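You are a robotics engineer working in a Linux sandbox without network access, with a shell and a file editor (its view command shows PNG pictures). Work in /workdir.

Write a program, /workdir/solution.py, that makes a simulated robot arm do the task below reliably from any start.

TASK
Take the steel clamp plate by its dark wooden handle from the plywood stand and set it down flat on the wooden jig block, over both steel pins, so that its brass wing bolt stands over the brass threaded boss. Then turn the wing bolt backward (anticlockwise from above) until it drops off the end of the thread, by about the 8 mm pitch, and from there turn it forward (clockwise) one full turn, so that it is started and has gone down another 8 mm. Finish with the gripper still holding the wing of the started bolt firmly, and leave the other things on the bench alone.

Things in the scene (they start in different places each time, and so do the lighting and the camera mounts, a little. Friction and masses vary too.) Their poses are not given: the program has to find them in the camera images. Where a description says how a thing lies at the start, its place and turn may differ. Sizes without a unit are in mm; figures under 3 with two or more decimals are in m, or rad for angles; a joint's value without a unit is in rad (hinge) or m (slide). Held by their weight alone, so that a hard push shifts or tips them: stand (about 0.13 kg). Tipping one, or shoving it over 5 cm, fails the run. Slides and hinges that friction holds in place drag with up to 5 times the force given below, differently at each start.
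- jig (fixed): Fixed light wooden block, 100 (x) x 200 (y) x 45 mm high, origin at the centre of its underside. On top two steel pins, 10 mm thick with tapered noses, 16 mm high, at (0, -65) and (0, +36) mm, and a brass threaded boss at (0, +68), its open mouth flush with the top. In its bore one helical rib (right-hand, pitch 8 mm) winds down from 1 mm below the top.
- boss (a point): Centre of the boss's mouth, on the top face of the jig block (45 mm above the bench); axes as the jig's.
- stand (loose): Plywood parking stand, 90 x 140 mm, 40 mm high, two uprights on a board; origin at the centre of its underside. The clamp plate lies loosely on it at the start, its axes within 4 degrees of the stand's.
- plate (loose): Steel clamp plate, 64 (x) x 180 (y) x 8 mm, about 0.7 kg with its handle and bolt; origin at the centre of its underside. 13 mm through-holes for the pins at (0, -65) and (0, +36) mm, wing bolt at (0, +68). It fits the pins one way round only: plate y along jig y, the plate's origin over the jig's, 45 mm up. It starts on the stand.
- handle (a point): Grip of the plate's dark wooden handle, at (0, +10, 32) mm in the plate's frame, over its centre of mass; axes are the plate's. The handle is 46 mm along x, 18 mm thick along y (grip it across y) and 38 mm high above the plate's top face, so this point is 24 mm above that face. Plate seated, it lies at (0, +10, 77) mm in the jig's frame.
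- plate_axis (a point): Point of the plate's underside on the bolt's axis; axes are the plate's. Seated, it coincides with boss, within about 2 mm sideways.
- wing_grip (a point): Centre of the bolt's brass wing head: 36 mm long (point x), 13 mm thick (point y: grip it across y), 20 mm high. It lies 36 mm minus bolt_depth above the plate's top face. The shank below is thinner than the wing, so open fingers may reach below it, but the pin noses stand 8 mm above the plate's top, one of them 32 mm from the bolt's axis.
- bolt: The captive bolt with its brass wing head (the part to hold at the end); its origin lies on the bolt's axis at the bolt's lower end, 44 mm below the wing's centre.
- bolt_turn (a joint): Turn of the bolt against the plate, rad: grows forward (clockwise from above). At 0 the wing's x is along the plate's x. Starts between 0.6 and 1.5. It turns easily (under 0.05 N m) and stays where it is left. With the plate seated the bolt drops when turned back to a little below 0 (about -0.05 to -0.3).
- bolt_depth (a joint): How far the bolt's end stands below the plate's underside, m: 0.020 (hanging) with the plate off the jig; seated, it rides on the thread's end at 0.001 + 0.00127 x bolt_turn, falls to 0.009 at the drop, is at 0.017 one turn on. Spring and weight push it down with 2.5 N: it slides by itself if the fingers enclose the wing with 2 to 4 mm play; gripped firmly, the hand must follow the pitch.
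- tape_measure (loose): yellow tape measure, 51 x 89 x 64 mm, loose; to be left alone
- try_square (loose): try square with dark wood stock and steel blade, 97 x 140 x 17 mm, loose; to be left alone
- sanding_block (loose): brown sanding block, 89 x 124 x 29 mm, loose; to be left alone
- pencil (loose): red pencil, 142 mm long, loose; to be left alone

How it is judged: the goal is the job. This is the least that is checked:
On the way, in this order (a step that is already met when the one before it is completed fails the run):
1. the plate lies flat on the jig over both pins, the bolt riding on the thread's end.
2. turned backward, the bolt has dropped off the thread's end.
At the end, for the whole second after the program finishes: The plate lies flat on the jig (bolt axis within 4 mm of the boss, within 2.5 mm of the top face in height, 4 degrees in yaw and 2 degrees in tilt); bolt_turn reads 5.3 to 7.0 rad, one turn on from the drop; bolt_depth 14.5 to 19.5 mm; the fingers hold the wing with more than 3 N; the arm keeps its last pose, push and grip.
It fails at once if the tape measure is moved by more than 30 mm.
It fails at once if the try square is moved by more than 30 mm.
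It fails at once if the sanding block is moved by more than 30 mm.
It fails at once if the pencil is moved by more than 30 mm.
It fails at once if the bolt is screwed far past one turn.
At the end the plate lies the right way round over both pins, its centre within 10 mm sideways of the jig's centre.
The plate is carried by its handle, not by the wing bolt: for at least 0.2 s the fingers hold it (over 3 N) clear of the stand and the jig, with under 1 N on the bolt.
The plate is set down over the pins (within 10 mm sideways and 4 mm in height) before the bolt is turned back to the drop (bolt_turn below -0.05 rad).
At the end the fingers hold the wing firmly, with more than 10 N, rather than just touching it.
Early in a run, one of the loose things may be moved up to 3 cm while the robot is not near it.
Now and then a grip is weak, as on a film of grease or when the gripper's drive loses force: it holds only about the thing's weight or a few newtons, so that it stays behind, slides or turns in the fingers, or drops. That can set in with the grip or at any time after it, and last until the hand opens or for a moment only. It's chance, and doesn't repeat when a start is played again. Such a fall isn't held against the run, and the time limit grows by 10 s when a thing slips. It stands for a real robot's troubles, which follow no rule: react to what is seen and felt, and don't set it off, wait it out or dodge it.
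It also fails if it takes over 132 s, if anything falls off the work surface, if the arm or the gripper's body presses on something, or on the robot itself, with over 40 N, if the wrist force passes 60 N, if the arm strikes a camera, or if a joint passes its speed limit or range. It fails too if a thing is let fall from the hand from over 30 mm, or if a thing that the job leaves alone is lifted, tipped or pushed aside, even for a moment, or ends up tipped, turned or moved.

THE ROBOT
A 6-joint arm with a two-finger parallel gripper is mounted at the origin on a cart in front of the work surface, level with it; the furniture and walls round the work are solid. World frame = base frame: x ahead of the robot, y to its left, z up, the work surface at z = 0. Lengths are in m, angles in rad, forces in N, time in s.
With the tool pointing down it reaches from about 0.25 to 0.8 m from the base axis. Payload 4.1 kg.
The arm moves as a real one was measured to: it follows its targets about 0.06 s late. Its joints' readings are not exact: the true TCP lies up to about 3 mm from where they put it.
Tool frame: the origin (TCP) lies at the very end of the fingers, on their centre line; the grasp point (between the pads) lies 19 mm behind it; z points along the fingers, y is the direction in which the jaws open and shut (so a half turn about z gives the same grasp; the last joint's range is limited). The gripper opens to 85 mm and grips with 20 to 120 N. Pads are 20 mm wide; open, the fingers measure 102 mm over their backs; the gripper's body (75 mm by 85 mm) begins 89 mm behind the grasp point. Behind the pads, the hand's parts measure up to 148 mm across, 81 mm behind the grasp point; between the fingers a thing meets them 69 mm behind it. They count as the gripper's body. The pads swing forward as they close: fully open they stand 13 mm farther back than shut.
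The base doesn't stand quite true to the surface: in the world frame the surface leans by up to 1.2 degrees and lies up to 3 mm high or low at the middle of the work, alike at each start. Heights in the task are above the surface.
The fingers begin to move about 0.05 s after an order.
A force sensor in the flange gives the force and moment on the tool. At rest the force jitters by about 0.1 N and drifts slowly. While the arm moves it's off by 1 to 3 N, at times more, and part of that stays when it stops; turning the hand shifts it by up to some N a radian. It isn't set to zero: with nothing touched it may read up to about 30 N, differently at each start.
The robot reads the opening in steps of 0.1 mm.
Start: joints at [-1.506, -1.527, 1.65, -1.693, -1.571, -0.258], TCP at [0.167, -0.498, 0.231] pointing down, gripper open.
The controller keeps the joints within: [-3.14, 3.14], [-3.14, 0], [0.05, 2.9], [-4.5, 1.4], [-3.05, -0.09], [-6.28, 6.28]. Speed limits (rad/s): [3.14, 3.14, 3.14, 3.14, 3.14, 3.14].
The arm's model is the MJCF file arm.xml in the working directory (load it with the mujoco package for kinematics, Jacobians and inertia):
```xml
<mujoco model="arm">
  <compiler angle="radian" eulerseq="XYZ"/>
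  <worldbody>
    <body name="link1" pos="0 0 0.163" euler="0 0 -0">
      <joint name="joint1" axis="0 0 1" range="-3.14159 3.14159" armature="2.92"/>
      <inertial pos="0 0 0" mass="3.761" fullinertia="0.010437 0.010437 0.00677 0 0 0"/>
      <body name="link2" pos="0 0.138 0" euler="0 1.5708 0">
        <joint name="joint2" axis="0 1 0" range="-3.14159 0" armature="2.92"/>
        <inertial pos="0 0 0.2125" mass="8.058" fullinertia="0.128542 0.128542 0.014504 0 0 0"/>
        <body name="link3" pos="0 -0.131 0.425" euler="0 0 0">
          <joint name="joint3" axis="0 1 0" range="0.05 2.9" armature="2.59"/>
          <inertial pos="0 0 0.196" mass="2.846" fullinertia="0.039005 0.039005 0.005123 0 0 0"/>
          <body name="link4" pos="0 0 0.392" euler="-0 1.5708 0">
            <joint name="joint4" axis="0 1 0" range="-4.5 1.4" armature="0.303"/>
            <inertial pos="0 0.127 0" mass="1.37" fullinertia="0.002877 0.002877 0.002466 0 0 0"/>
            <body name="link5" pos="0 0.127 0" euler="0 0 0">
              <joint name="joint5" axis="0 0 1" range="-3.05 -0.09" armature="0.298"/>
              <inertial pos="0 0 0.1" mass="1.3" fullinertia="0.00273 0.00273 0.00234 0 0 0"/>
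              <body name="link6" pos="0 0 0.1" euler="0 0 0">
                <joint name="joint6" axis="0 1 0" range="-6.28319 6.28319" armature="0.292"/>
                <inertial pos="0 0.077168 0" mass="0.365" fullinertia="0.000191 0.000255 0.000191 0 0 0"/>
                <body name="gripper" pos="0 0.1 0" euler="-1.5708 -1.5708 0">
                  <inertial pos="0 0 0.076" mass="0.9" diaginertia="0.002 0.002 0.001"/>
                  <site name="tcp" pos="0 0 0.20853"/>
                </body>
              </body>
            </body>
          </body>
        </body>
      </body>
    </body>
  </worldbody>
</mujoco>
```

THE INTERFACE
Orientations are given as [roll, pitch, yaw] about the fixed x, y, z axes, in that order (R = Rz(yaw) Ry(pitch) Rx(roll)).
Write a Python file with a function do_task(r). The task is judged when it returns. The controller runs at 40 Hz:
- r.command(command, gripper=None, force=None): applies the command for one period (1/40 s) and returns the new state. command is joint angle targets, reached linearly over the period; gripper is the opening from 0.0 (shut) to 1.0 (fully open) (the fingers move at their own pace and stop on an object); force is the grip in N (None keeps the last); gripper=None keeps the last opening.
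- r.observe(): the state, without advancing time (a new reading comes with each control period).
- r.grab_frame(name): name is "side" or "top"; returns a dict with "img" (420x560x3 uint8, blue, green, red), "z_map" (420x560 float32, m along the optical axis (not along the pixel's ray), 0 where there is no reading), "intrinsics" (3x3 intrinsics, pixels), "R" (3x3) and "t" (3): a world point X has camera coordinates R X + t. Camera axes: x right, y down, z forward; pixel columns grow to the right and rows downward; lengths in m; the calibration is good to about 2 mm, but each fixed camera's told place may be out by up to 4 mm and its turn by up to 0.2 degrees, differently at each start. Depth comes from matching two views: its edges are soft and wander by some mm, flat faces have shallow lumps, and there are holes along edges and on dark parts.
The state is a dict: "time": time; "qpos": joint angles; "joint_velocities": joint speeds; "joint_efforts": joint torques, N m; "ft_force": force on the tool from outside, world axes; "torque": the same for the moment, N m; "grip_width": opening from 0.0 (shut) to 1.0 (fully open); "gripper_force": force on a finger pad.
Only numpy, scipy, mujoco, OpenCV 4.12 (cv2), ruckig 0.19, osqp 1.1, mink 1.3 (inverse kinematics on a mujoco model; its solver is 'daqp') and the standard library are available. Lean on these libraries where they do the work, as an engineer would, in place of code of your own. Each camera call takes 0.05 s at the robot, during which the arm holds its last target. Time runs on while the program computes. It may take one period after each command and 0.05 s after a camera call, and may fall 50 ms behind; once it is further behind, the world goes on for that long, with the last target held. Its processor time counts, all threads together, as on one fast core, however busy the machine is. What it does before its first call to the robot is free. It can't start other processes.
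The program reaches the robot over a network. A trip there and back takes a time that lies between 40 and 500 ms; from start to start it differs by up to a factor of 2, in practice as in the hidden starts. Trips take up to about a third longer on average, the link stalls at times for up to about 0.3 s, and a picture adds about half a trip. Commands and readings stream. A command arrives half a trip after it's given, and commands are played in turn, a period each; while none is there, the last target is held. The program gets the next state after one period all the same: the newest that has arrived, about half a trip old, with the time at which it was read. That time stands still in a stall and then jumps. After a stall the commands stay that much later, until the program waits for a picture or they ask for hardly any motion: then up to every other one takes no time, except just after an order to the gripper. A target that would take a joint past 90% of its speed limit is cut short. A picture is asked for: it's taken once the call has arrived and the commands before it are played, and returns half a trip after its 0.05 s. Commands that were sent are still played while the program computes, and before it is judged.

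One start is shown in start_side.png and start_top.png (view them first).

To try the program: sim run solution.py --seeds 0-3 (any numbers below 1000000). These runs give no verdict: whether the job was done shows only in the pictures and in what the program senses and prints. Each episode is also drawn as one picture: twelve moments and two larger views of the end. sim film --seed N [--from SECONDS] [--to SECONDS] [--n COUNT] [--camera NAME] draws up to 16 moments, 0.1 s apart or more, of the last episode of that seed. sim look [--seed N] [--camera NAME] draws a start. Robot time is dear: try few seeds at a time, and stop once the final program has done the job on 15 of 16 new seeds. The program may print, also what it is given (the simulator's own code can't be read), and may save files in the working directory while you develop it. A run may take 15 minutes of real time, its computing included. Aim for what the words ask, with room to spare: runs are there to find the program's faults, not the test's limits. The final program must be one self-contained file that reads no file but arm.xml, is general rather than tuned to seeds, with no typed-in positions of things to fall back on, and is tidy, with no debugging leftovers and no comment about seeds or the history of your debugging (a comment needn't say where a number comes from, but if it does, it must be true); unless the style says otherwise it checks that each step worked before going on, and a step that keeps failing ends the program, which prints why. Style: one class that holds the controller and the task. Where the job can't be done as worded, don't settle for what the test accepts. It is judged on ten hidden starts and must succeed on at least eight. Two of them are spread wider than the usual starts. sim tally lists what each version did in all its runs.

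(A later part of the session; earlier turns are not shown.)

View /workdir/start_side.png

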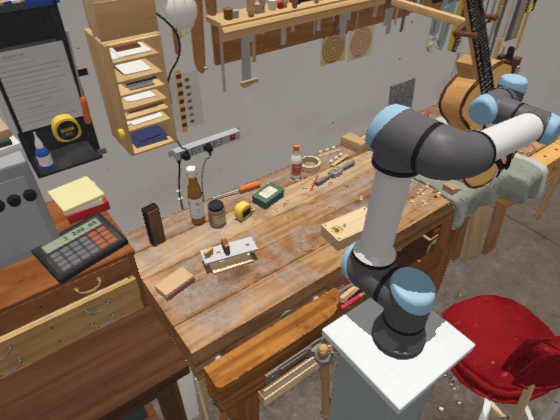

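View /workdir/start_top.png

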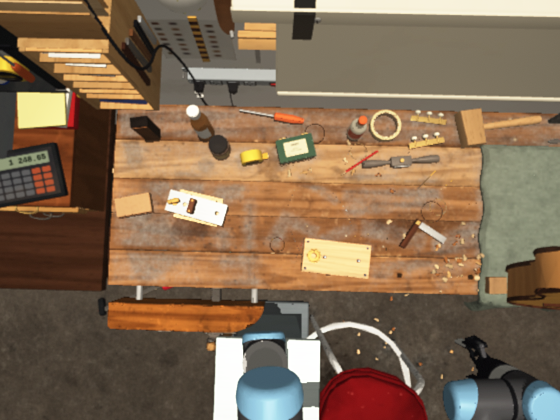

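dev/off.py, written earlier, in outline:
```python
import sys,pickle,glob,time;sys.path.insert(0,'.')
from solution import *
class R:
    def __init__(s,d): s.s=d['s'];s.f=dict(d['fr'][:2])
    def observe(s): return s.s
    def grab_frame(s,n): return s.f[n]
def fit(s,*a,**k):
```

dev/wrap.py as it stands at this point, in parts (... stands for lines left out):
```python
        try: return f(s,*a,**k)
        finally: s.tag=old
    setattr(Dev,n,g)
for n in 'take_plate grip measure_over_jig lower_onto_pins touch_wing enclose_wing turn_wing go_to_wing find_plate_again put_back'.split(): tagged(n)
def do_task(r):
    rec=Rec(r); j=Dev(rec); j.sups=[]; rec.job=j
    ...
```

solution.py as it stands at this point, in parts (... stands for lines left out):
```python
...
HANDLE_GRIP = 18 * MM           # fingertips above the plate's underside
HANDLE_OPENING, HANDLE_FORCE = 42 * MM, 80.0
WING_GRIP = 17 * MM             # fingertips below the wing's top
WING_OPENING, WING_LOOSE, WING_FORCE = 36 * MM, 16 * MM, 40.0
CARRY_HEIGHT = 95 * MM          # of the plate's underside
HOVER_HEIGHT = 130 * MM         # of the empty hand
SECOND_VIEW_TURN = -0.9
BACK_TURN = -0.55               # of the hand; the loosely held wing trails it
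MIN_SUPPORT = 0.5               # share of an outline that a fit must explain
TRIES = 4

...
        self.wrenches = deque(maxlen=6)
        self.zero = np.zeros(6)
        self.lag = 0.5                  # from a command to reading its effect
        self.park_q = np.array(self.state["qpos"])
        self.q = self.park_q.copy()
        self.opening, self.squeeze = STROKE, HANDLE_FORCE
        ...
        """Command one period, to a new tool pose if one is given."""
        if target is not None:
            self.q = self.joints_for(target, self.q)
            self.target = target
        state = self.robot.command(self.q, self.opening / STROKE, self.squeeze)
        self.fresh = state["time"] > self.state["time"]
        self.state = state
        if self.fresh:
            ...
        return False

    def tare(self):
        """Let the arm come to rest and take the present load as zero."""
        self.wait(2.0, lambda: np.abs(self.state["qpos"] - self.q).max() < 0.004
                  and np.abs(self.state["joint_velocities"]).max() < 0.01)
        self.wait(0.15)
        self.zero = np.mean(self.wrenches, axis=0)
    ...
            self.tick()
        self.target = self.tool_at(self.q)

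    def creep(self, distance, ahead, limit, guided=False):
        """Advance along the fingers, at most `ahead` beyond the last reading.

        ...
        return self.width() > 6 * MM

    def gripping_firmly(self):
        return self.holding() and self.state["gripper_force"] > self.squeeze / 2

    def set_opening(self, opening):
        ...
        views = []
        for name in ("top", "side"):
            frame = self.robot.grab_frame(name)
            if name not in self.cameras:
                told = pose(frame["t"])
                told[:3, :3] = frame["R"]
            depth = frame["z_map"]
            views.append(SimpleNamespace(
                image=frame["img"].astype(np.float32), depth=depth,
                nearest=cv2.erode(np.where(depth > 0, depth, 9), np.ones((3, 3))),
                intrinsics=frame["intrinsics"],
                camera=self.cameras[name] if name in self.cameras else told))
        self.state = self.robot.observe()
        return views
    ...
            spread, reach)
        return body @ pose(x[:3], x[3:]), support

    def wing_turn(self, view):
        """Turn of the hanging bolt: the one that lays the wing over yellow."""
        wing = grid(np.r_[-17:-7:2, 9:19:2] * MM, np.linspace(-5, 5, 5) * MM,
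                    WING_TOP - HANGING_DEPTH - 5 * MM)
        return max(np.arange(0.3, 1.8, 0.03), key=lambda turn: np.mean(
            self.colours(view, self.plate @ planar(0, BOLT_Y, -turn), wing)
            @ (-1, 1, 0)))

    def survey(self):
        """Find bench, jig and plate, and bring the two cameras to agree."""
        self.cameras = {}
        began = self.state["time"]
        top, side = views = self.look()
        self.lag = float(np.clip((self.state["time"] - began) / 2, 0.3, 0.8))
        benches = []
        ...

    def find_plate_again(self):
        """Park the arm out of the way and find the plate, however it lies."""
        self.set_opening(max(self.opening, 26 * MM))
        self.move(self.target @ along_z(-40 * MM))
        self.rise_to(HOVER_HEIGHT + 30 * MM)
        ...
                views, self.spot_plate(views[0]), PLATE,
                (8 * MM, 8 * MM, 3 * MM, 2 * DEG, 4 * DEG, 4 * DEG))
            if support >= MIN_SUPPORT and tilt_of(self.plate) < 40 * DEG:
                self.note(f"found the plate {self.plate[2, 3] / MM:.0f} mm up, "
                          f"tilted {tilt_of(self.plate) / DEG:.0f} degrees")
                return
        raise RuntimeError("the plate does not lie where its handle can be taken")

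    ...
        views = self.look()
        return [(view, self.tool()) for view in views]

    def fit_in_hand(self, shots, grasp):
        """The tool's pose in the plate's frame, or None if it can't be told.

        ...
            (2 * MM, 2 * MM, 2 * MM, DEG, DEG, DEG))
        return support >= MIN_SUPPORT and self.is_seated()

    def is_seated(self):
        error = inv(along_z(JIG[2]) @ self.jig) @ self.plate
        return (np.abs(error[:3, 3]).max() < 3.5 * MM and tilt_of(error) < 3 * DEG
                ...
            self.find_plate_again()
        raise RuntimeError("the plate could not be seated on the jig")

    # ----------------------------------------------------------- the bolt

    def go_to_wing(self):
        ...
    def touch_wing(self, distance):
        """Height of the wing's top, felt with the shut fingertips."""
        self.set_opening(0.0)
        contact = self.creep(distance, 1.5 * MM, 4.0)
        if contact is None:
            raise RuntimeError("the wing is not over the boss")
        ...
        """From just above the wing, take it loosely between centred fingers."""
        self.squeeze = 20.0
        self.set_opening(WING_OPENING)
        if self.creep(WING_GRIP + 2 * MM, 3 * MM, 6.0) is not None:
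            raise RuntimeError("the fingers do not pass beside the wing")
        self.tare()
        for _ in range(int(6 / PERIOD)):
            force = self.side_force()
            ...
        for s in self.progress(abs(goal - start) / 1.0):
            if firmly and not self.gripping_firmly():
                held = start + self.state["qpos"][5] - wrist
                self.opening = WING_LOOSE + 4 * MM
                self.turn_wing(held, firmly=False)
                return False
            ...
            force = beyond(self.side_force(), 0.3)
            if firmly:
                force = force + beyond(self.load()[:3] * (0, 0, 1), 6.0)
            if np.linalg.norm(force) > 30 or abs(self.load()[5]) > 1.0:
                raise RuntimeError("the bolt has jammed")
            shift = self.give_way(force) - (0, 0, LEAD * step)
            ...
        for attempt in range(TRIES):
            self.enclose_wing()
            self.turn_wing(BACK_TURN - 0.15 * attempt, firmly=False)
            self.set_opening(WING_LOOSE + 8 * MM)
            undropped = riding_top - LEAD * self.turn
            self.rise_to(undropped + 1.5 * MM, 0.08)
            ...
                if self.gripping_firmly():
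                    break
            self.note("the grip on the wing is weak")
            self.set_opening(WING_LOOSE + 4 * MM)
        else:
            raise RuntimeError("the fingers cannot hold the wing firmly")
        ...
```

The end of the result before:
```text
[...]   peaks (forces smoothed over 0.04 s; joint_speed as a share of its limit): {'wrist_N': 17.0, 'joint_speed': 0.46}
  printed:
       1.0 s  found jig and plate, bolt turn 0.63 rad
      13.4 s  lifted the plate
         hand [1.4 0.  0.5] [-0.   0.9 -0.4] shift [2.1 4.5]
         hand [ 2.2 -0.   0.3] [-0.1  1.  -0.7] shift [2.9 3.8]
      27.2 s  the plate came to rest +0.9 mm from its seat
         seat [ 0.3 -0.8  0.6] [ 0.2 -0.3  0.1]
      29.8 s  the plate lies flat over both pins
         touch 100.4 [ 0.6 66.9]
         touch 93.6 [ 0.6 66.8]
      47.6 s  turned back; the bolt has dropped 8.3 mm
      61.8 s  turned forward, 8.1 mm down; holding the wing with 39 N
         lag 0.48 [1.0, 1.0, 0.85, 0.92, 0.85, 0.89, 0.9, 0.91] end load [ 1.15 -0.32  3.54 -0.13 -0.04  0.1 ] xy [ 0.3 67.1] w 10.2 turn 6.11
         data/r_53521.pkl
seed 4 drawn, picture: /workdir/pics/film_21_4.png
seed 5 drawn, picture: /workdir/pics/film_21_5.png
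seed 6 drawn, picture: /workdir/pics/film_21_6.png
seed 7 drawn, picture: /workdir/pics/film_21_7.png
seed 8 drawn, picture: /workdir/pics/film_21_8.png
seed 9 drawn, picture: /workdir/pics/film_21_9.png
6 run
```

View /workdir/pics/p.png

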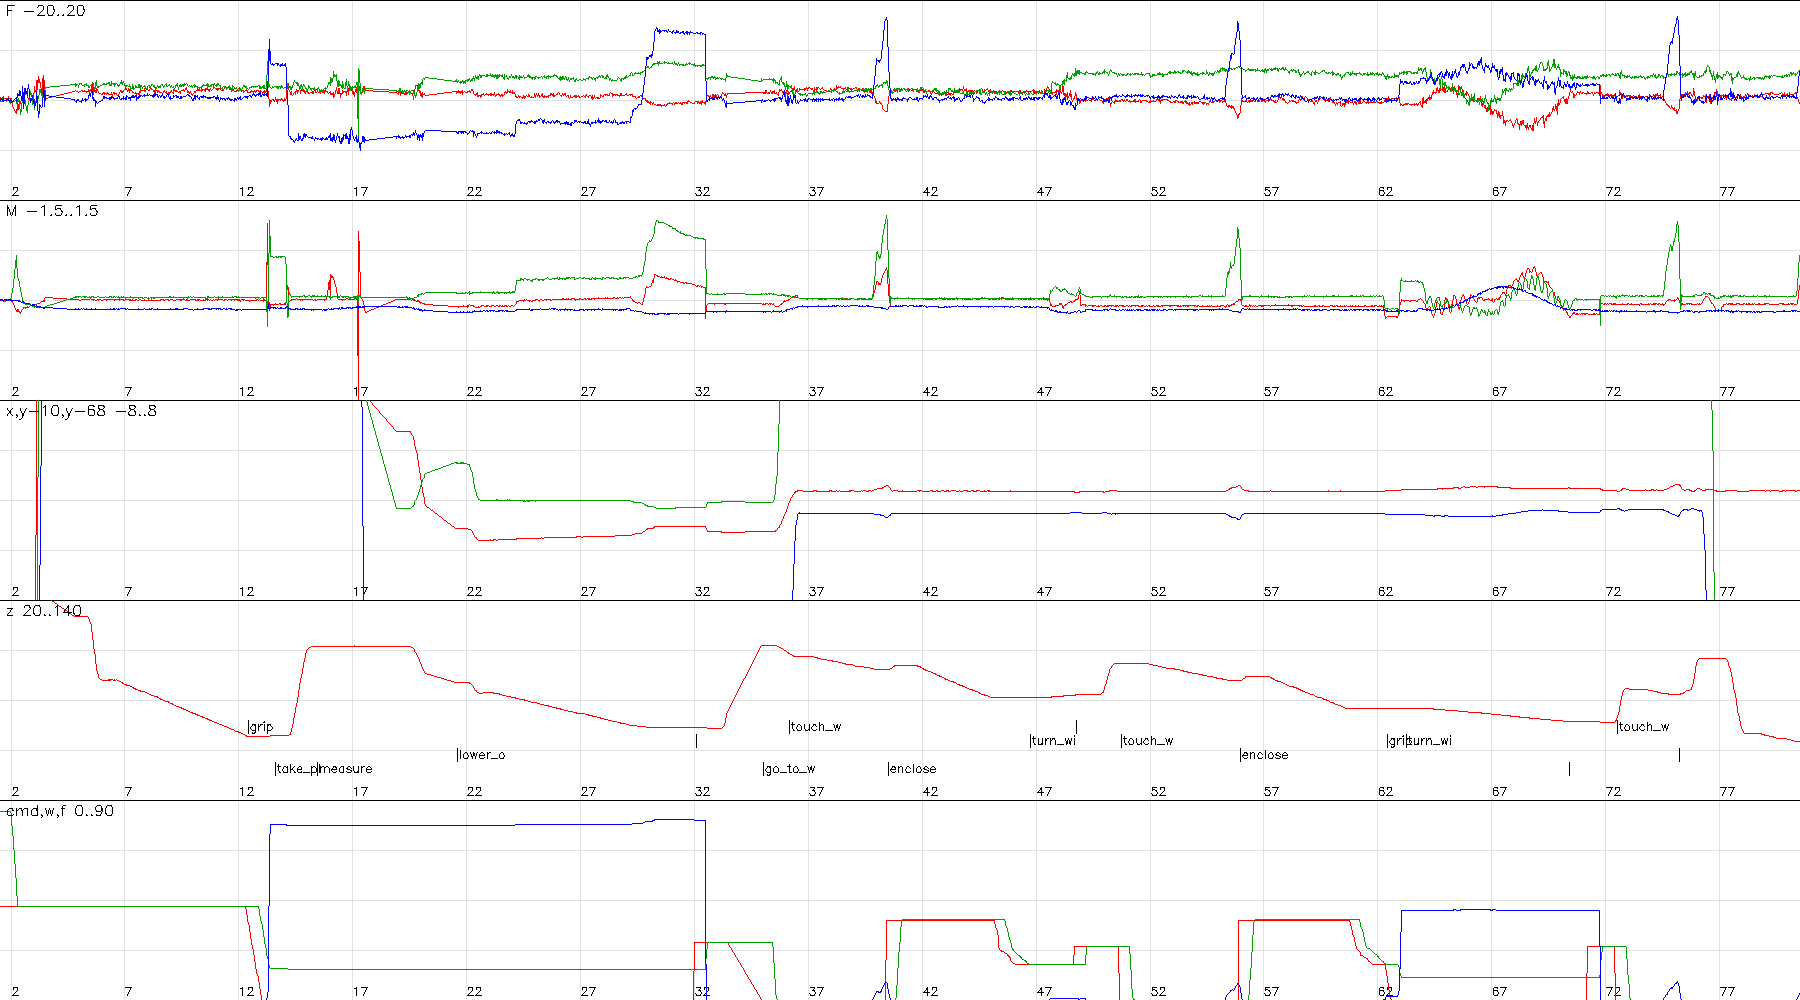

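```bash
cd /workdir; python3 dev/plot.py data/r_60069.pkl 44 72; cp pics/p.png pics/p1.png; python3 dev/plot.py data/r_57621.pkl 10 18;cp pics/p.png pics/p2.png; cat > dev/b.py <<'E'
import sys;sys.path.insert(0,'dev')
from off import *
d=pickle.load(open('data/r_53554.pkl','rb'))
for tag,q,g,s in d['log']:
    if 16.9<s['time']<17.8: print('%.3f'%s['time'],s['joint_velocities'],s['ft_force'],s['torque'])
# bias model: free-air samples, open hand
for p in sorted(glob.glob('data/r_*.pkl')):
    d=pickle.load(open(p,'rb'));j=ClampJob(R(dict(s=d['log'][0][3],fr=[])))
    L=[s for tag,q,g,s in d['log'] if s['gripper_force']==0 and abs(s['joint_velocities']).max()<.05]
    Rm=np.array([j.tool_at(s['qpos'])[:3,:3] for s in L]);o=[]
    for key in('torque','ft_force'):
        Y=np.array([s[key] for s in L])
        Yt=np.einsum('nji,nj->ni',Rm,Y)
        A=np.concatenate([Rm,np.tile(np.eye(3),(len(L),1,1))],2).reshape(-1,6);c=np.linalg.lstsq(A,Y.ravel(),rcond=None)[0]
        o+=[key,'world',Y.std(0),'tool',Yt.std(0),'both',(Y-(A@c).reshape(-1,3)).std(0),c]
    print(p,*o[:8],'\n      ',*o[8:])
E
python3 dev/b.py
```

View /workdir/pics/p1.png

View /workdir/pics/p2.png

```text
16.908 [-0.47 -0.09  0.1  -0.02 -0.   -0.27] [  4.15 -11.04 -13.77] [ 0.05  0.05 -0.1 ]
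16.933 [-0.47 -0.08  0.09 -0.02  0.   -0.27] [  3.98 -10.14 -12.  ] [ 0.04  0.03 -0.08]
16.958 [-0.47 -0.08  0.09 -0.02 -0.   -0.27] [  4.   -10.7  -11.36] [ 0.04  0.04 -0.1 ]
16.992 [-0.46 -0.07  0.07 -0.02 -0.   -0.27] [  2.8  -10.31 -12.19] [ 0.03  0.04 -0.08]
17.017 [-0.47 -0.06  0.07 -0.01 -0.   -0.27] [  3.8  -10.68 -12.77] [ 0.04  0.04 -0.09]
17.042 [-0.47 -0.06  0.06 -0.01 -0.   -0.27] [  3.02 -10.45 -13.32] [ 0.04  0.05 -0.08]
17.067 [-0.46 -0.05  0.05 -0.01 -0.   -0.27] [  2.24 -10.23 -13.9 ] [ 0.04  0.03 -0.08]
17.092 [-0.46 -0.04  0.05 -0.01 -0.   -0.27] [  2.95 -10.4  -13.83] [ 0.05  0.05 -0.08]
17.117 [-0.46 -0.03  0.04 -0.01 -0.   -0.27] [  3.35 -10.36 -13.61] [ 0.05  0.06 -0.08]
17.158 [-0.46 -0.03  0.02 -0.01  0.   -0.27] [  4.02  -9.49 -12.93] [ 0.04  0.03 -0.08]
17.183 [-0.46 -0.02  0.01 -0.   -0.   -0.27] [  3.3   -9.45 -14.09] [ 0.05  0.05 -0.07]
17.208 [-0.46 -0.01  0.01 -0.    0.   -0.26] [  2.67  -9.47 -14.32] [ 0.04  0.03 -0.07]
17.233 [-0.44 -0.   -0.   -0.   -0.01 -0.24] [  3.51 -12.68 -13.8 ] [-0.15  0.07 -0.08]
17.258 [-0.27 -0.   -0.   -0.01 -0.02 -0.15] [  2.97 -20.77 -14.07] [-1.96 -0.03 -0.09]
17.283 [-0.31 -0.   -0.01  0.01  0.05 -0.19] [  3.94  -6.53 -13.21] [ 1.06  0.08 -0.07]
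17.308 [-0.38  0.01 -0.01  0.01  0.01 -0.23] [  4.24  -7.3  -15.06] [ 0.77  0.05 -0.08]
17.317 [-0.4   0.01 -0.02  0.01  0.   -0.24] [  3.93  -8.23 -14.69] [ 0.64  0.06 -0.07]
17.342 [-0.44  0.02 -0.03  0.   -0.01 -0.25] [  3.1  -10.76 -16.03] [ 0.28  0.05 -0.08]
17.367 [-0.45  0.02 -0.04  0.   -0.01 -0.25] [  3.45 -11.35 -14.58] [ 0.11  0.04 -0.06]
17.392 [-0.45  0.03 -0.04  0.01 -0.   -0.25] [  3.12 -11.89 -14.49] [ 0.05  0.03 -0.08]
17.417 [-0.45  0.04 -0.05  0.01 -0.   -0.25] [  3.04 -10.97 -14.07] [ 0.04  0.05 -0.07]
17.442 [-0.45  0.04 -0.06  0.01 -0.   -0.25] [  2.98 -10.68 -13.07] [ 0.04  0.05 -0.08]
17.467 [-0.44  0.05 -0.07  0.01 -0.   -0.25] [  4.35 -10.94 -13.18] [ 0.01  0.04 -0.07]
17.483 [-0.44  0.05 -0.07  0.01 -0.   -0.24] [  4.22 -10.9  -14.08] [-0.01  0.04 -0.08]
17.508 [-0.42  0.06 -0.08  0.01 -0.   -0.24] [  3.59 -11.66 -14.31] [-0.06  0.03 -0.08]
17.517 [-0.42  0.06 -0.08  0.01 -0.   -0.23] [  4.17 -11.   -13.43] [-0.09  0.03 -0.07]
17.558 [-0.39  0.06 -0.08  0.01 -0.   -0.21] [  3.44 -10.69 -13.95] [-0.16  0.04 -0.07]
data/r_47155.pkl torque world [0.05 0.02 0.09] tool [0.17 0.22 0.09] both [0.01 0.01 0.09] [-0.01 -0.1   0.66  0.49  0.25  0.04] 
       ft_force world [1.12 0.8  0.39] tool [7.02 5.57 0.4 ] both [0.37 0.36 0.39] [-1.76 -1.83 16.65 -8.44 16.01 18.94]
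data/r_50958.pkl torque world [0.17 0.05 0.07] tool [0.09 0.31 0.07] both [0.01 0.01 0.07] [-0.13 -0.2   0.67  0.35 -0.22  0.71] 
       ft_force world [3.26 1.56 0.44] tool [8.34 2.54 0.45] both [0.32 0.37 0.45] [ -4.04  -2.32  -4.98   6.06   9.09 -27.42]
data/r_52707.pkl torque world [0.03 0.04 0.1 ] tool [0.22 0.12 0.1 ] both [0.01 0.01 0.1 ] [-0.03  0.07  0.77  0.04  0.41  0.75] 
       ft_force world [1.41 0.59 0.53] tool [4.47 7.12 0.52] both [0.4  0.4  0.53] [  0.7    2.23 -12.25 -14.01  -0.05 -17.03]
data/r_53174.pkl torque world [0.07 0.11 0.02] tool [0.01 0.02 0.02] both [0.01 0.01 0.02] [ 0.12 -0.16  0.48  0.04 -0.01  0.45] 
       ft_force world [2.19 0.69 0.45] tool [2.51 0.54 0.45] both [0.33 0.35 0.45] [  2.05   2.86 -23.34   1.78   3.34 -11.71]
data/r_53521.pkl torque world [0.08 0.07 0.05] tool [0.04 0.03 0.05] both [0.01 0.01 0.05] [-0.14  0.14 -0.03  0.06 -0.07  0.09] 
       ft_force world [0.89 0.51 0.42] tool [1.83 4.78 0.41] both [0.39 0.3  0.42] [ 0.97 -1.46  7.76 -8.86 -4.3  -2.45]
data/r_53554.pkl torque world [0.05 0.02 0.03] tool [0.01 0.02 0.03] both [0.01 0.01 0.03] [ 0.03 -0.07  0.19 -0.02 -0.02  0.09] 
       ft_force world [0.97 1.69 0.36] tool [6.04 1.38 0.36] both [0.36 0.37 0.36] [  2.96  -1.12 -11.43   0.22 -10.65 -16.86]
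data/r_57621.pkl torque world [0.02 0.03 0.02] tool [0.08 0.12 0.03] both [0.01 0.02 0.02] [ 0.05  0.01 -0.14 -0.28 -0.07 -0.27] 
       ft_force world [0.83 0.46 0.49] tool [5.77 3.8  0.49] both [0.36 0.37 0.49] [ -0.29  -1.58   3.25   2.36 -13.55   4.69]
data/r_60069.pkl torque world [0.06 0.04 0.51] tool [0.57 0.54 0.51] both [0.02 0.02 0.51] [-0.1  -0.03  2.66 -1.06 -0.19  2.79] 
       ft_force world [0.77 1.08 0.37] tool [9.21 9.4  0.36] both [0.37 0.33 0.37] [ -1.7   -0.02  14.49   3.67 -17.65  11.75]
```

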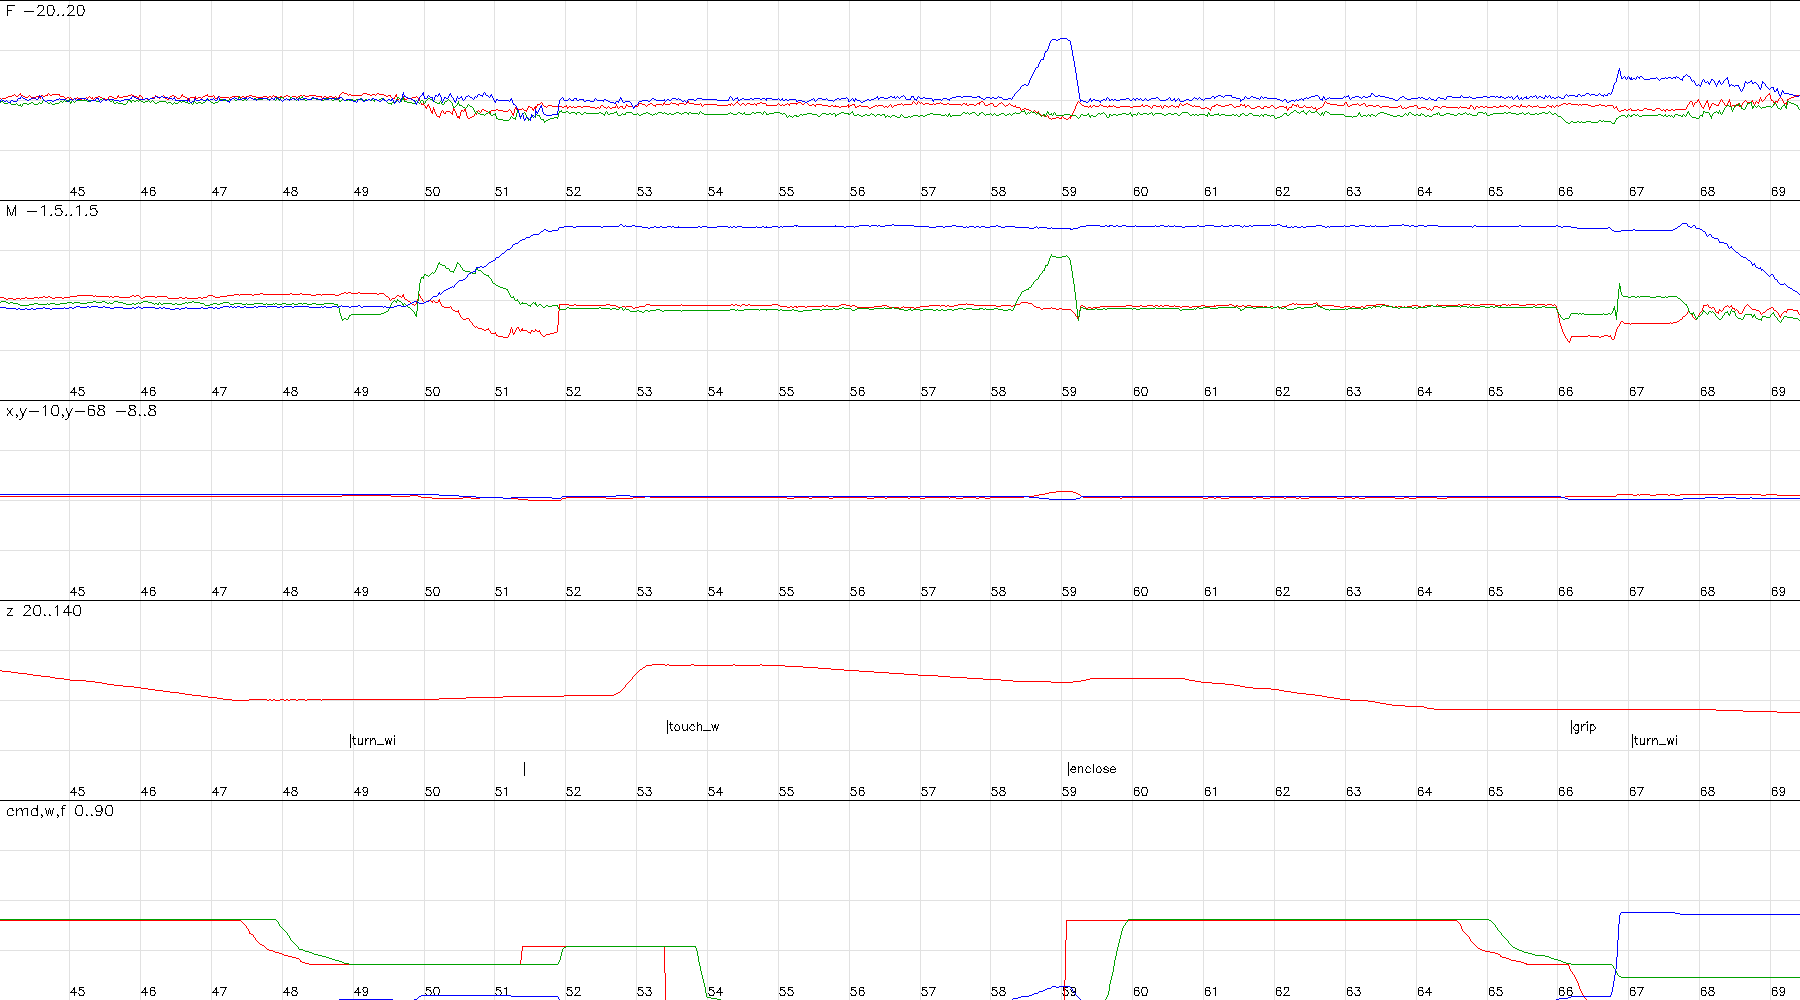

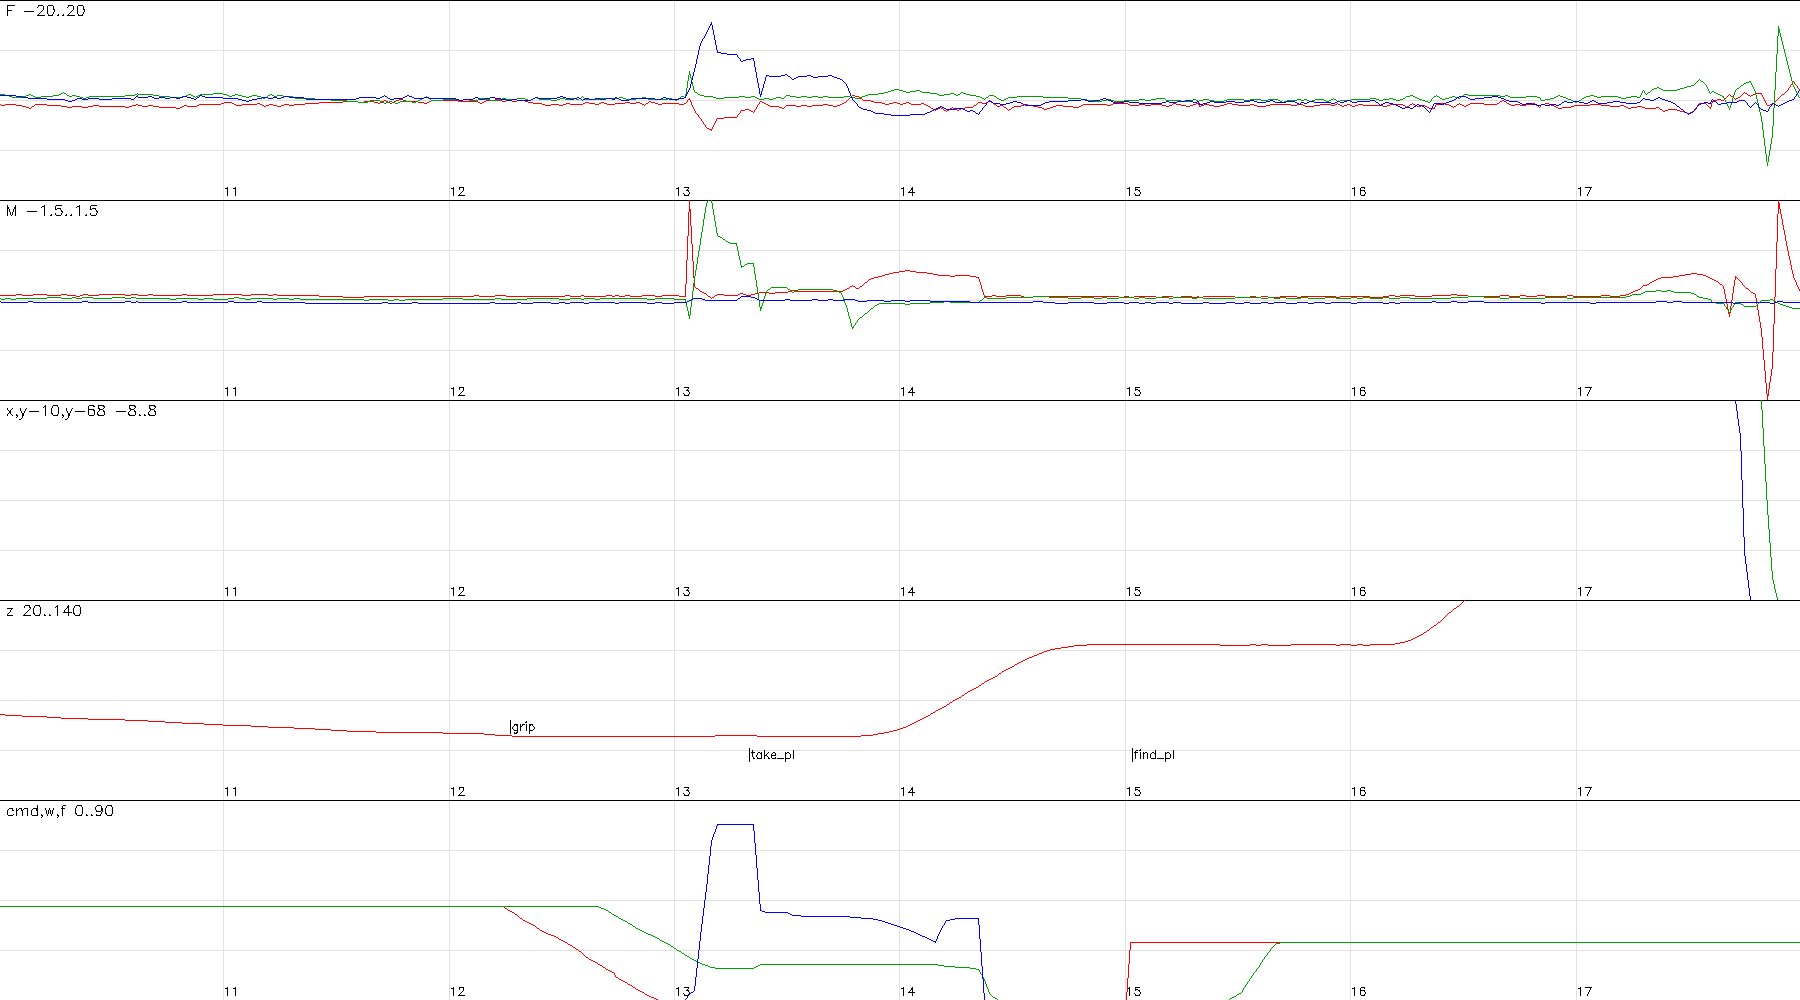

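```bash
cd /workdir; python3 - <<'E'
s=open('solution.py').read()
def rep(a,b):
    global s
    assert s.count(a)==1,(s.count(a),a)
    s=s.replace(a,b)
def between(a,b,new):
    global s
    i=s.index(a);j=s.index(b,i);s=s[:i]+new+s[j:]
rep("36 * MM, 16 * MM, 40.0","36 * MM, 16 * MM, 60.0\nRELEASE_OPENING = 26 * MM")
rep("MIN_SUPPORT = 0.5 ","CONTACT_FORCE = 7.0\nMIN_SUPPORT = 0.5 ")
rep("        self.park_q =","        self.moved_at = self.state[\"time\"]\n        self.park_q =")
rep("            self.target = target\n","            self.target = target\n            self.moved_at = self.state[\"time\"]\n")
rep('''as zero."""
''','''as zero."""
        self.wait(self.moved_at + self.lag - self.state["time"])
''')
rep("def creep(self, distance, ahead, limit, guided=False):","def creep(self, distance, ahead, limit=CONTACT_FORCE, guided=False):")
rep("> self.squeeze / 2","> 0.7 * self.squeeze")
rep('''            if name not in self.cameras:
                told = pose(frame["t"])
                told[:3, :3] = frame["R"]
''','''            told = pose(frame["t"])
            told[:3, :3] = frame["R"]
''')
rep("self.cameras[name] if name in self.cameras else told","self.cameras.get(name, told)")
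between("    def wing_turn(","    def survey(",'''    def wing_turn(self, view):
        """The bolt's turn: the one that lays the wing's ends over most yellow."""
        ends = grid(np.r_[-17:-7:2, 9:19:2] * MM, np.linspace(-5, 5, 5) * MM,
                    WING_TOP - 5 * MM)

        def yellow(turn, depth):
            bolt = self.plate @ pose((0, BOLT_Y, -depth), (0, 0, -turn))
            return np.mean(self.colours(view, bolt, ends) @ (-1, 1, 0))

        return max((yellow(turn, depth), turn) for turn in np.arange(-0.3, 2.4, 0.04)
                   for depth in np.linspace(0, HANGING_DEPTH, 3))[1]

''')
rep("max(self.opening, 26 * MM)","max(self.opening, RELEASE_OPENING)")
rep('''                self.note(f"found the plate {self.plate[2, 3] / MM:.0f} mm up, "
                          f"tilted {tilt_of(self.plate) / DEG:.0f} degrees")
''','''                self.turn = self.wing_turn(views[0])
                self.note(f"found the plate {self.plate[2, 3] / MM:.0f} mm up, tilted "
                          f"{tilt_of(self.plate) / DEG:.0f} degrees, "
                          f"bolt turn {self.turn:.2f} rad")
''')
between("    def fit_in_hand(","    # ----------------------------------------------------------- the bolt",'''    def fit_in_hand(self, shots, grasp, needed):
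        """The tool's pose in the plate's frame, or None if it can't be told.

        Also corrects where the bench lies for the arm: the jaws fix the plate
        across the handle, and views at two turns fix the other direction.
        """
        def unpack(x):
            return GRASP @ pose(x[:3], x[3:6]) @ inv(GRASP) @ grasp, planar(*x[6:], 0)

        def scene(x):
            new_grasp, shift = unpack(x)
            return [(view, shift @ tool @ inv(new_grasp), PLATE) for view, tool in shots]

        fits = [self.fit(scene, (4 * MM * slip, 0.3 * MM, 2 * MM * slip, 0.3 * DEG,
                                 DEG * slip, 0.4 * DEG, 4 * MM, 4 * MM), reach)
                for slip, reach in ((1, 6), (5, 10))]
        # A slip in the fingers is believed only if it explains clearly more.
        x, support = fits[1] if fits[1][1] > fits[0][1] + 0.07 else fits[0]
        if support < needed:
            return None
        new_grasp, shift = unpack(x)
        self.set_bench(self.bench @ inv(shift))
        return new_grasp

    # ---------------------------------------------------------- the plate

    def hover_over_handle(self):
        hover = self.plate @ GRASP @ along_z(-60 * MM)
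        hover[2, 3] = max(hover[2, 3], HOVER_HEIGHT)
        guess = self.park_q.copy()
        guess[0] = np.arctan2(hover[1, 3], hover[0, 3])
        guess[5] = guess[0] - yaw_of(hover)
        self.swing(self.joints_for(hover, guess))

    def grip_handle(self):
        """Check the plate's place from close by and grip it. True if firm."""
        self.opening = HANDLE_OPENING
        self.hover_over_handle()
        self.plate, support = self.fit_body(
            self.look(), self.plate, PLATE, (10 * MM, 10 * MM, 0, 0, 0, 3 * DEG), 10)
        if support < MIN_SUPPORT:
            self.note("the plate is no longer where it was")
            return False
        # A little off centre, to keep the finger's back clear of the wing.
        gap = HANDLE_TOP - HANDLE_GRIP + 6 * MM
        self.move(self.plate @ planar(0, -1.5 * MM, 0) @ GRASP @ along_z(-gap))
        if self.creep(gap, 3 * MM) is not None:
            self.note("a finger met something on the way to the handle")
            return False
        for _ in range(TRIES):
            if self.grip(HANDLE_FORCE):
                return True
            self.note("no firm grip on the handle")
            self.set_opening(HANDLE_OPENING)
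        return False

    def take_plate(self):
        """Lift the plate by its handle, level, to carrying height."""
        height = CARRY_HEIGHT + HANDLE_GRIP
        for _ in range(TRIES):
            if not self.grip_handle():
                return False
            if self.stand is None:
                self.stand = self.plate
            tilt = tilt_of(self.plate)
            self.rise_to(max(height, self.target[2, 3] + 40 * MM)
                         + PLATE[1] / 2 * np.sin(tilt), 0.08)
            level = planar(*self.target[:2, 3], yaw_of(self.plate))
            self.move(along_z(self.target[2, 3]) @ level @ POINT_DOWN)
            self.tare()
            if self.gripping_firmly():
                self.note("lifted the plate")
                return True
            if self.holding():
                self.note("the grip on the handle is weak")
                self.put_back()
                return False
            self.note("the plate stayed behind")
        raise RuntimeError("the fingers cannot lift the plate")

    def carry_to(self, place, grasp):
        """Move the plate over a place, at carrying height or the present one."""
        goal = place @ grasp
        goal[2, 3] = max(self.target[2, 3], CARRY_HEIGHT + HANDLE_GRIP)
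        self.move(goal, 0.25, spin=yaw_of(goal) - yaw_of(self.target))

    def put_back(self):
        """Set a badly held plate down on the stand, to be gripped afresh."""
        self.carry_to(self.stand, GRASP)
        self.tare()
        if self.holding():
            self.creep(self.target[2, 3] - STAND_HEIGHT - HANDLE_GRIP + 5 * MM,
                       3 * MM, 10.0)

    def measure_over_jig(self, grasp):
        """Bring the plate just over the pins; returns the grasp as seen there."""
        self.carry_to(self.jig, grasp)
        self.carry_to(self.jig @ planar(0, 0, SECOND_VIEW_TURN), grasp)
        turned = self.look_at_hand()
        if not self.holding():
            return None
        self.carry_to(self.jig, grasp)
        gap = self.target[2, 3] - (JIG[2] + PIN_HEIGHT + 9 * MM + grasp[2, 3])
        if self.creep(gap, 3 * MM) is not None:
            self.rise_to(self.target[2, 3] + 10 * MM, 0.05)
        aligned = self.look_at_hand()
        if not self.holding():
            return None
        # The two looks disagree if the plate slid in between: trust the later.
        seen = self.fit_in_hand(turned + aligned, grasp, 0.7)
        return self.fit_in_hand(aligned, grasp, MIN_SUPPORT) if seen is None else seen

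    def lower_onto_pins(self, grasp):
        """Lower the plate, letting the pins guide it. True if it went home."""
        seated = along_z(JIG[2]) @ self.jig @ grasp
        sag = self.tool()[:3, 3] - self.target[:3, 3]
        gap = PIN_HEIGHT + 6 * MM
        self.move(pose(-sag) @ along_z(gap) @ seated, 0.05)
        contact = self.creep(gap + 6 * MM, 1.8 * MM, 14.0, guided=True)
        height = (self.target if contact is None else contact)[2, 3] - seated[2, 3]
        self.note(f"the hand came to rest {height / MM:+.1f} mm from the seated height")
        return height < 4 * MM

    def seat_plate(self):
        """Carry the held plate to the jig, set it over the pins and let go."""
        grasp = GRASP
        for _ in range(TRIES):
            grasp = self.measure_over_jig(grasp)
            if not self.holding():
                self.note("the plate slipped out of the fingers")
                return False
            if grasp is None:
                self.note("the plate has shifted too far in the fingers")
                self.rise_to(CARRY_HEIGHT + HANDLE_GRIP + 10 * MM, 0.08)
                self.put_back()
                return False
            if self.lower_onto_pins(grasp):
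                break
            self.rise_to(CARRY_HEIGHT + max(grasp[2, 3], HANDLE_GRIP), 0.08)
        else:
            self.put_back()
            raise RuntimeError("the plate will not go over the pins")
        self.set_opening(RELEASE_OPENING)
        self.rise_to(JIG[2] + HANDLE_TOP + 22 * MM, 0.12)
        self.plate, support = self.fit_body(
            self.look(), along_z(JIG[2]) @ self.jig, PLATE,
            (2 * MM, 2 * MM, 2 * MM, DEG, DEG, DEG))
        return support >= MIN_SUPPORT and self.is_seated()

    def is_seated(self):
        error = inv(along_z(JIG[2]) @ self.jig) @ self.plate
        return (np.abs(error[:3, 3]).max() < 3.5 * MM and tilt_of(error) < 3 * DEG
                and abs(yaw_of(error)) < 3 * DEG)

    def move_plate(self):
        for _ in range(TRIES):
            if self.take_plate() and self.seat_plate():
                break
            self.find_plate_again()
            if self.is_seated():
                self.hover_over_handle()
                break
        else:
            raise RuntimeError("the plate could not be seated on the jig")
        self.note("the plate lies flat over both pins")

''')
rep("self.creep(distance, 1.5 * MM, 4.0)","self.creep(distance, 1.5 * MM)")
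rep('''        if self.creep(WING_GRIP + 2 * MM, 3 * MM, 6.0) is not None:
            raise RuntimeError("the fingers do not pass beside the wing")
''','''        goal = self.target @ along_z(2 * MM + WING_GRIP)
        if self.creep(6 * MM, 3 * MM) is not None:
            raise RuntimeError("the fingers do not pass beside the wing")
        self.move(goal, 0.04)
''')
rep("self.opening = WING_LOOSE + 4 * MM","self.opening = RELEASE_OPENING")
rep("self.set_opening(WING_LOOSE + 4 * MM)","self.set_opening(RELEASE_OPENING)")
rep("self.set_opening(WING_LOOSE + 8 * MM)","self.set_opening(RELEASE_OPENING)")
rep(" or abs(self.load()[5]) > 1.0","")
open('solution.py','w').write(s)
s=open('dev/wrap.py').read()
between("    def fit_in_hand","    def is_seated",'''    def fit_in_hand(s,shots,grasp,n):
        b=s.bench; g=super().fit_in_hand(shots,grasp,n)
        if g is not None: print('     hand',((inv(GRASP)@g)[:3,3]*1e3).round(1),(rotvec_of(inv(GRASP)@g)/DEG).round(1),'shift',((inv(s.bench)@b)[:2,3]*1e3).round(1))
        return g
''')
rep("'take_plate grip","'take_plate carry_to grip")
open('dev/wrap.py','w').write(s)
E
OMP_NUM_THREADS=1 python3 dev/off.py | grep -o "turn.*" | tr '\n' ' '; cat solution.py dev/wrap.py > dev/run.py; echo "PROBE=False" >> dev/run.py; sim run dev/run.py --seeds 5,6,11,12,13,14 | grep -v drawn
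```

```text
turn 1.42 rad turn 0.90 rad turn 0.98 rad turn 1.46 rad turn 1.02 rad turn 1.38 rad turn 0.66 rad turn 0.86 rad turn 0.94 rad turn 0.62 rad turn 1.14 rad turn 1.10 rad seed 5: ran (83.83 s, 0.92 s of it while the program computed)
  peaks (forces smoothed over 0.04 s; joint_speed as a share of its limit): {'wrist_N': 14.88, 'joint_speed': 0.44}
  printed:
       1.3 s  found jig and plate, bolt turn 1.38 rad
      16.9 s  lifted the plate
         hand [-0.8  0.  -0.9] [-0.  -0.1 -0.2] shift [-1.2  0.4]
      41.5 s  the hand came to rest -0.6 mm from the seated height
         seat [0.  0.5 0.6] [-0.1  0.3 -0.1]
      44.5 s  the plate lies flat over both pins
         touch 96.8 [ 0.6 68.5]
         touch 90.9 [ 0.6 68. ]
      67.1 s  turned back; the bolt has dropped 8.3 mm
      82.0 s  turned forward, 8.0 mm down; holding the wing with 58 N
         lag 0.67 [1.0, 0.95, 0.88, 0.94, 0.82, 0.8, 0.8, 0.94] end load [ 0.66  1.27  4.98  0.01 -0.04 -0.21] xy [ 0.5 68.3] w 8.8 turn 6.11
         data/r_60069.pkl
seed 6: ran (78.57 s, 0.53 s of it while the program computed)
  peaks (forces smoothed over 0.04 s; joint_speed as a share of its limit): {'wrist_N': 20.13, 'joint_speed': 0.48}
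  printed:
       0.9 s  found jig and plate, bolt turn 0.66 rad
      15.9 s  lifted the plate
         hand [ 1.4 -0.1  0. ] [ 0.   0.3 -0.4] shift [ 1.2 -0.7]
      39.2 s  the hand came to rest +0.3 mm from the seated height
         seat [ 1.2 -0.2  0.5] [-0.  -0.4 -0.1]
      42.1 s  the plate lies flat over both pins
         touch 96.1 [ 1.8 67.7]
         touch 89.3 [ 2.  67.4]
      62.7 s  turned back; the bolt has dropped 8.3 mm
      76.8 s  turned forward, 8.1 mm down; holding the wing with 59 N
         lag 0.47 [1.0, 1.0, 0.91, 0.95, 0.82, 0.93, 0.92, 0.95] end load [ 0.9   0.98  4.39  0.01 -0.02 -0.1 ] xy [ 1.8 67.6] w 8.8 turn 6.11
         data/r_47155.pkl
seed 11: ran (77.08 s, 0.88 s of it while the program computed)
  peaks (forces smoothed over 0.04 s; joint_speed as a share of its limit): {'wrist_N': 17.02, 'joint_speed': 0.44}
  printed:
       1.1 s  found jig and plate, bolt turn 1.10 rad
      15.8 s  lifted the plate
         hand [1.3 0.  0.2] [-0.  -0.1 -0.1] shift [ 2.6 -1.9]
      38.9 s  the hand came to rest +0.4 mm from the seated height
         seat [ 0.1 -0.7 -0.4] [-0. -0. -0.]
      41.7 s  the plate lies flat over both pins
         touch 100.4 [ 0.6 67. ]
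         touch 94.2 [ 0.5 66.8]
      61.3 s  turned back; the bolt has dropped 8.3 mm
      75.3 s  turned forward, 8.1 mm down; holding the wing with 58 N
         lag 0.57 [1.0, 0.95, 0.95, 0.97, 0.94, 0.82, 0.82, 0.85] end load [ 0.71 -0.5   2.7  -0.13 -0.19  0.04] xy [ 0.6 67.1] w 8.8 turn 6.11
         data/r_50977.pkl
seed 12: ran (61.16 s, 0.86 s of it while the program computed)
  peaks (forces smoothed over 0.04 s; joint_speed as a share of its limit): {'wrist_N': 23.52, 'joint_speed': 0.49}
  printed:
       0.6 s  found jig and plate, bolt turn 0.70 rad
      12.2 s  lifted the plate
         hand [-1.5 -0.   0.1] [ 0.  -0.1 -0.6] shift [-1.2  4.3]
      27.9 s  the hand came to rest +0.5 mm from the seated height
         seat [ 0.8 -0.3  0.6] [-0.5 -0.1 -0.1]
      30.3 s  the plate lies flat over both pins
         touch 94.1 [ 1.4 67.7]
         touch 87.4 [ 1.5 67.5]
      46.7 s  turned back; the bolt has dropped 8.3 mm
      59.6 s  turned forward, 8.1 mm down; holding the wing with 59 N
         lag 0.30 [1.0, 0.99, 0.95, 0.98, 0.85, 0.92, 0.92, 0.9] end load [-0.34 -1.57  5.02 -0.13 -0.02  0.31] xy [ 1.6 67.7] w 8.8 turn 6.11
         data/r_42272.pkl
seed 13: ran (70.77 s, 0.74 s of it while the program computed)
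  peaks (forces smoothed over 0.04 s; joint_speed as a share of its limit): {'wrist_N': 16.39, 'joint_speed': 0.45}
  printed:
       0.9 s  found jig and plate, bolt turn 0.94 rad
      14.1 s  lifted the plate
         hand [ 0.7  0.1 -0.3] [ 0.2 -0.2 -0.3] shift [-0. -0.]
      34.3 s  the hand came to rest +0.0 mm from the seated height
         seat [ 0.6 -0.2  0.1] [-0.1  0.3  0.1]
      36.8 s  the plate lies flat over both pins
         touch 95.2 [ 1.  67.8]
         touch 88.7 [ 1.  67.4]
      55.8 s  turned back; the bolt has dropped 8.4 mm
      69.1 s  turned forward, 8.1 mm down; holding the wing with 60 N
         lag 0.45 [1.0, 1.0, 0.93, 0.97, 0.92, 0.78, 0.78, 0.92] end load [-0.75  0.14  4.15 -0.01 -0.03 -0.01] xy [ 1.3 67.7] w 8.8 turn 6.11
         data/r_53983.pkl
seed 14: ran (66.95 s, 0.75 s of it while the program computed)
  peaks (forces smoothed over 0.04 s; joint_speed as a share of its limit): {'wrist_N': 20.66, 'joint_speed': 0.45}
  printed:
       1.0 s  found jig and plate, bolt turn 1.22 rad
      13.2 s  lifted the plate
         hand [-3.1 -0.  -0.1] [-0.1  0.  -0.3] shift [-1.5  3.9]
      32.7 s  the hand came to rest -0.1 mm from the seated height
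         seat [0.9 0.  0.2] [ 0.4 -0.1  0.2]
      35.0 s  the plate lies flat over both pins
         touch 100.1 [ 1.2 68. ]
         touch 94.0 [ 1.  67.7]
      52.2 s  turned back; the bolt has dropped 8.3 mm
      65.4 s  turned forward, 8.1 mm down; holding the wing with 58 N
         lag 0.48 [1.0, 1.0, 0.75, 0.9, 0.83, 0.83, 0.82, 0.89] end load [-0.08 -0.39  4.36 -0.07 -0.    0.07] xy [ 1.  67.8] w 8.9 turn 6.11
         data/r_46304.pkl
6 run
```

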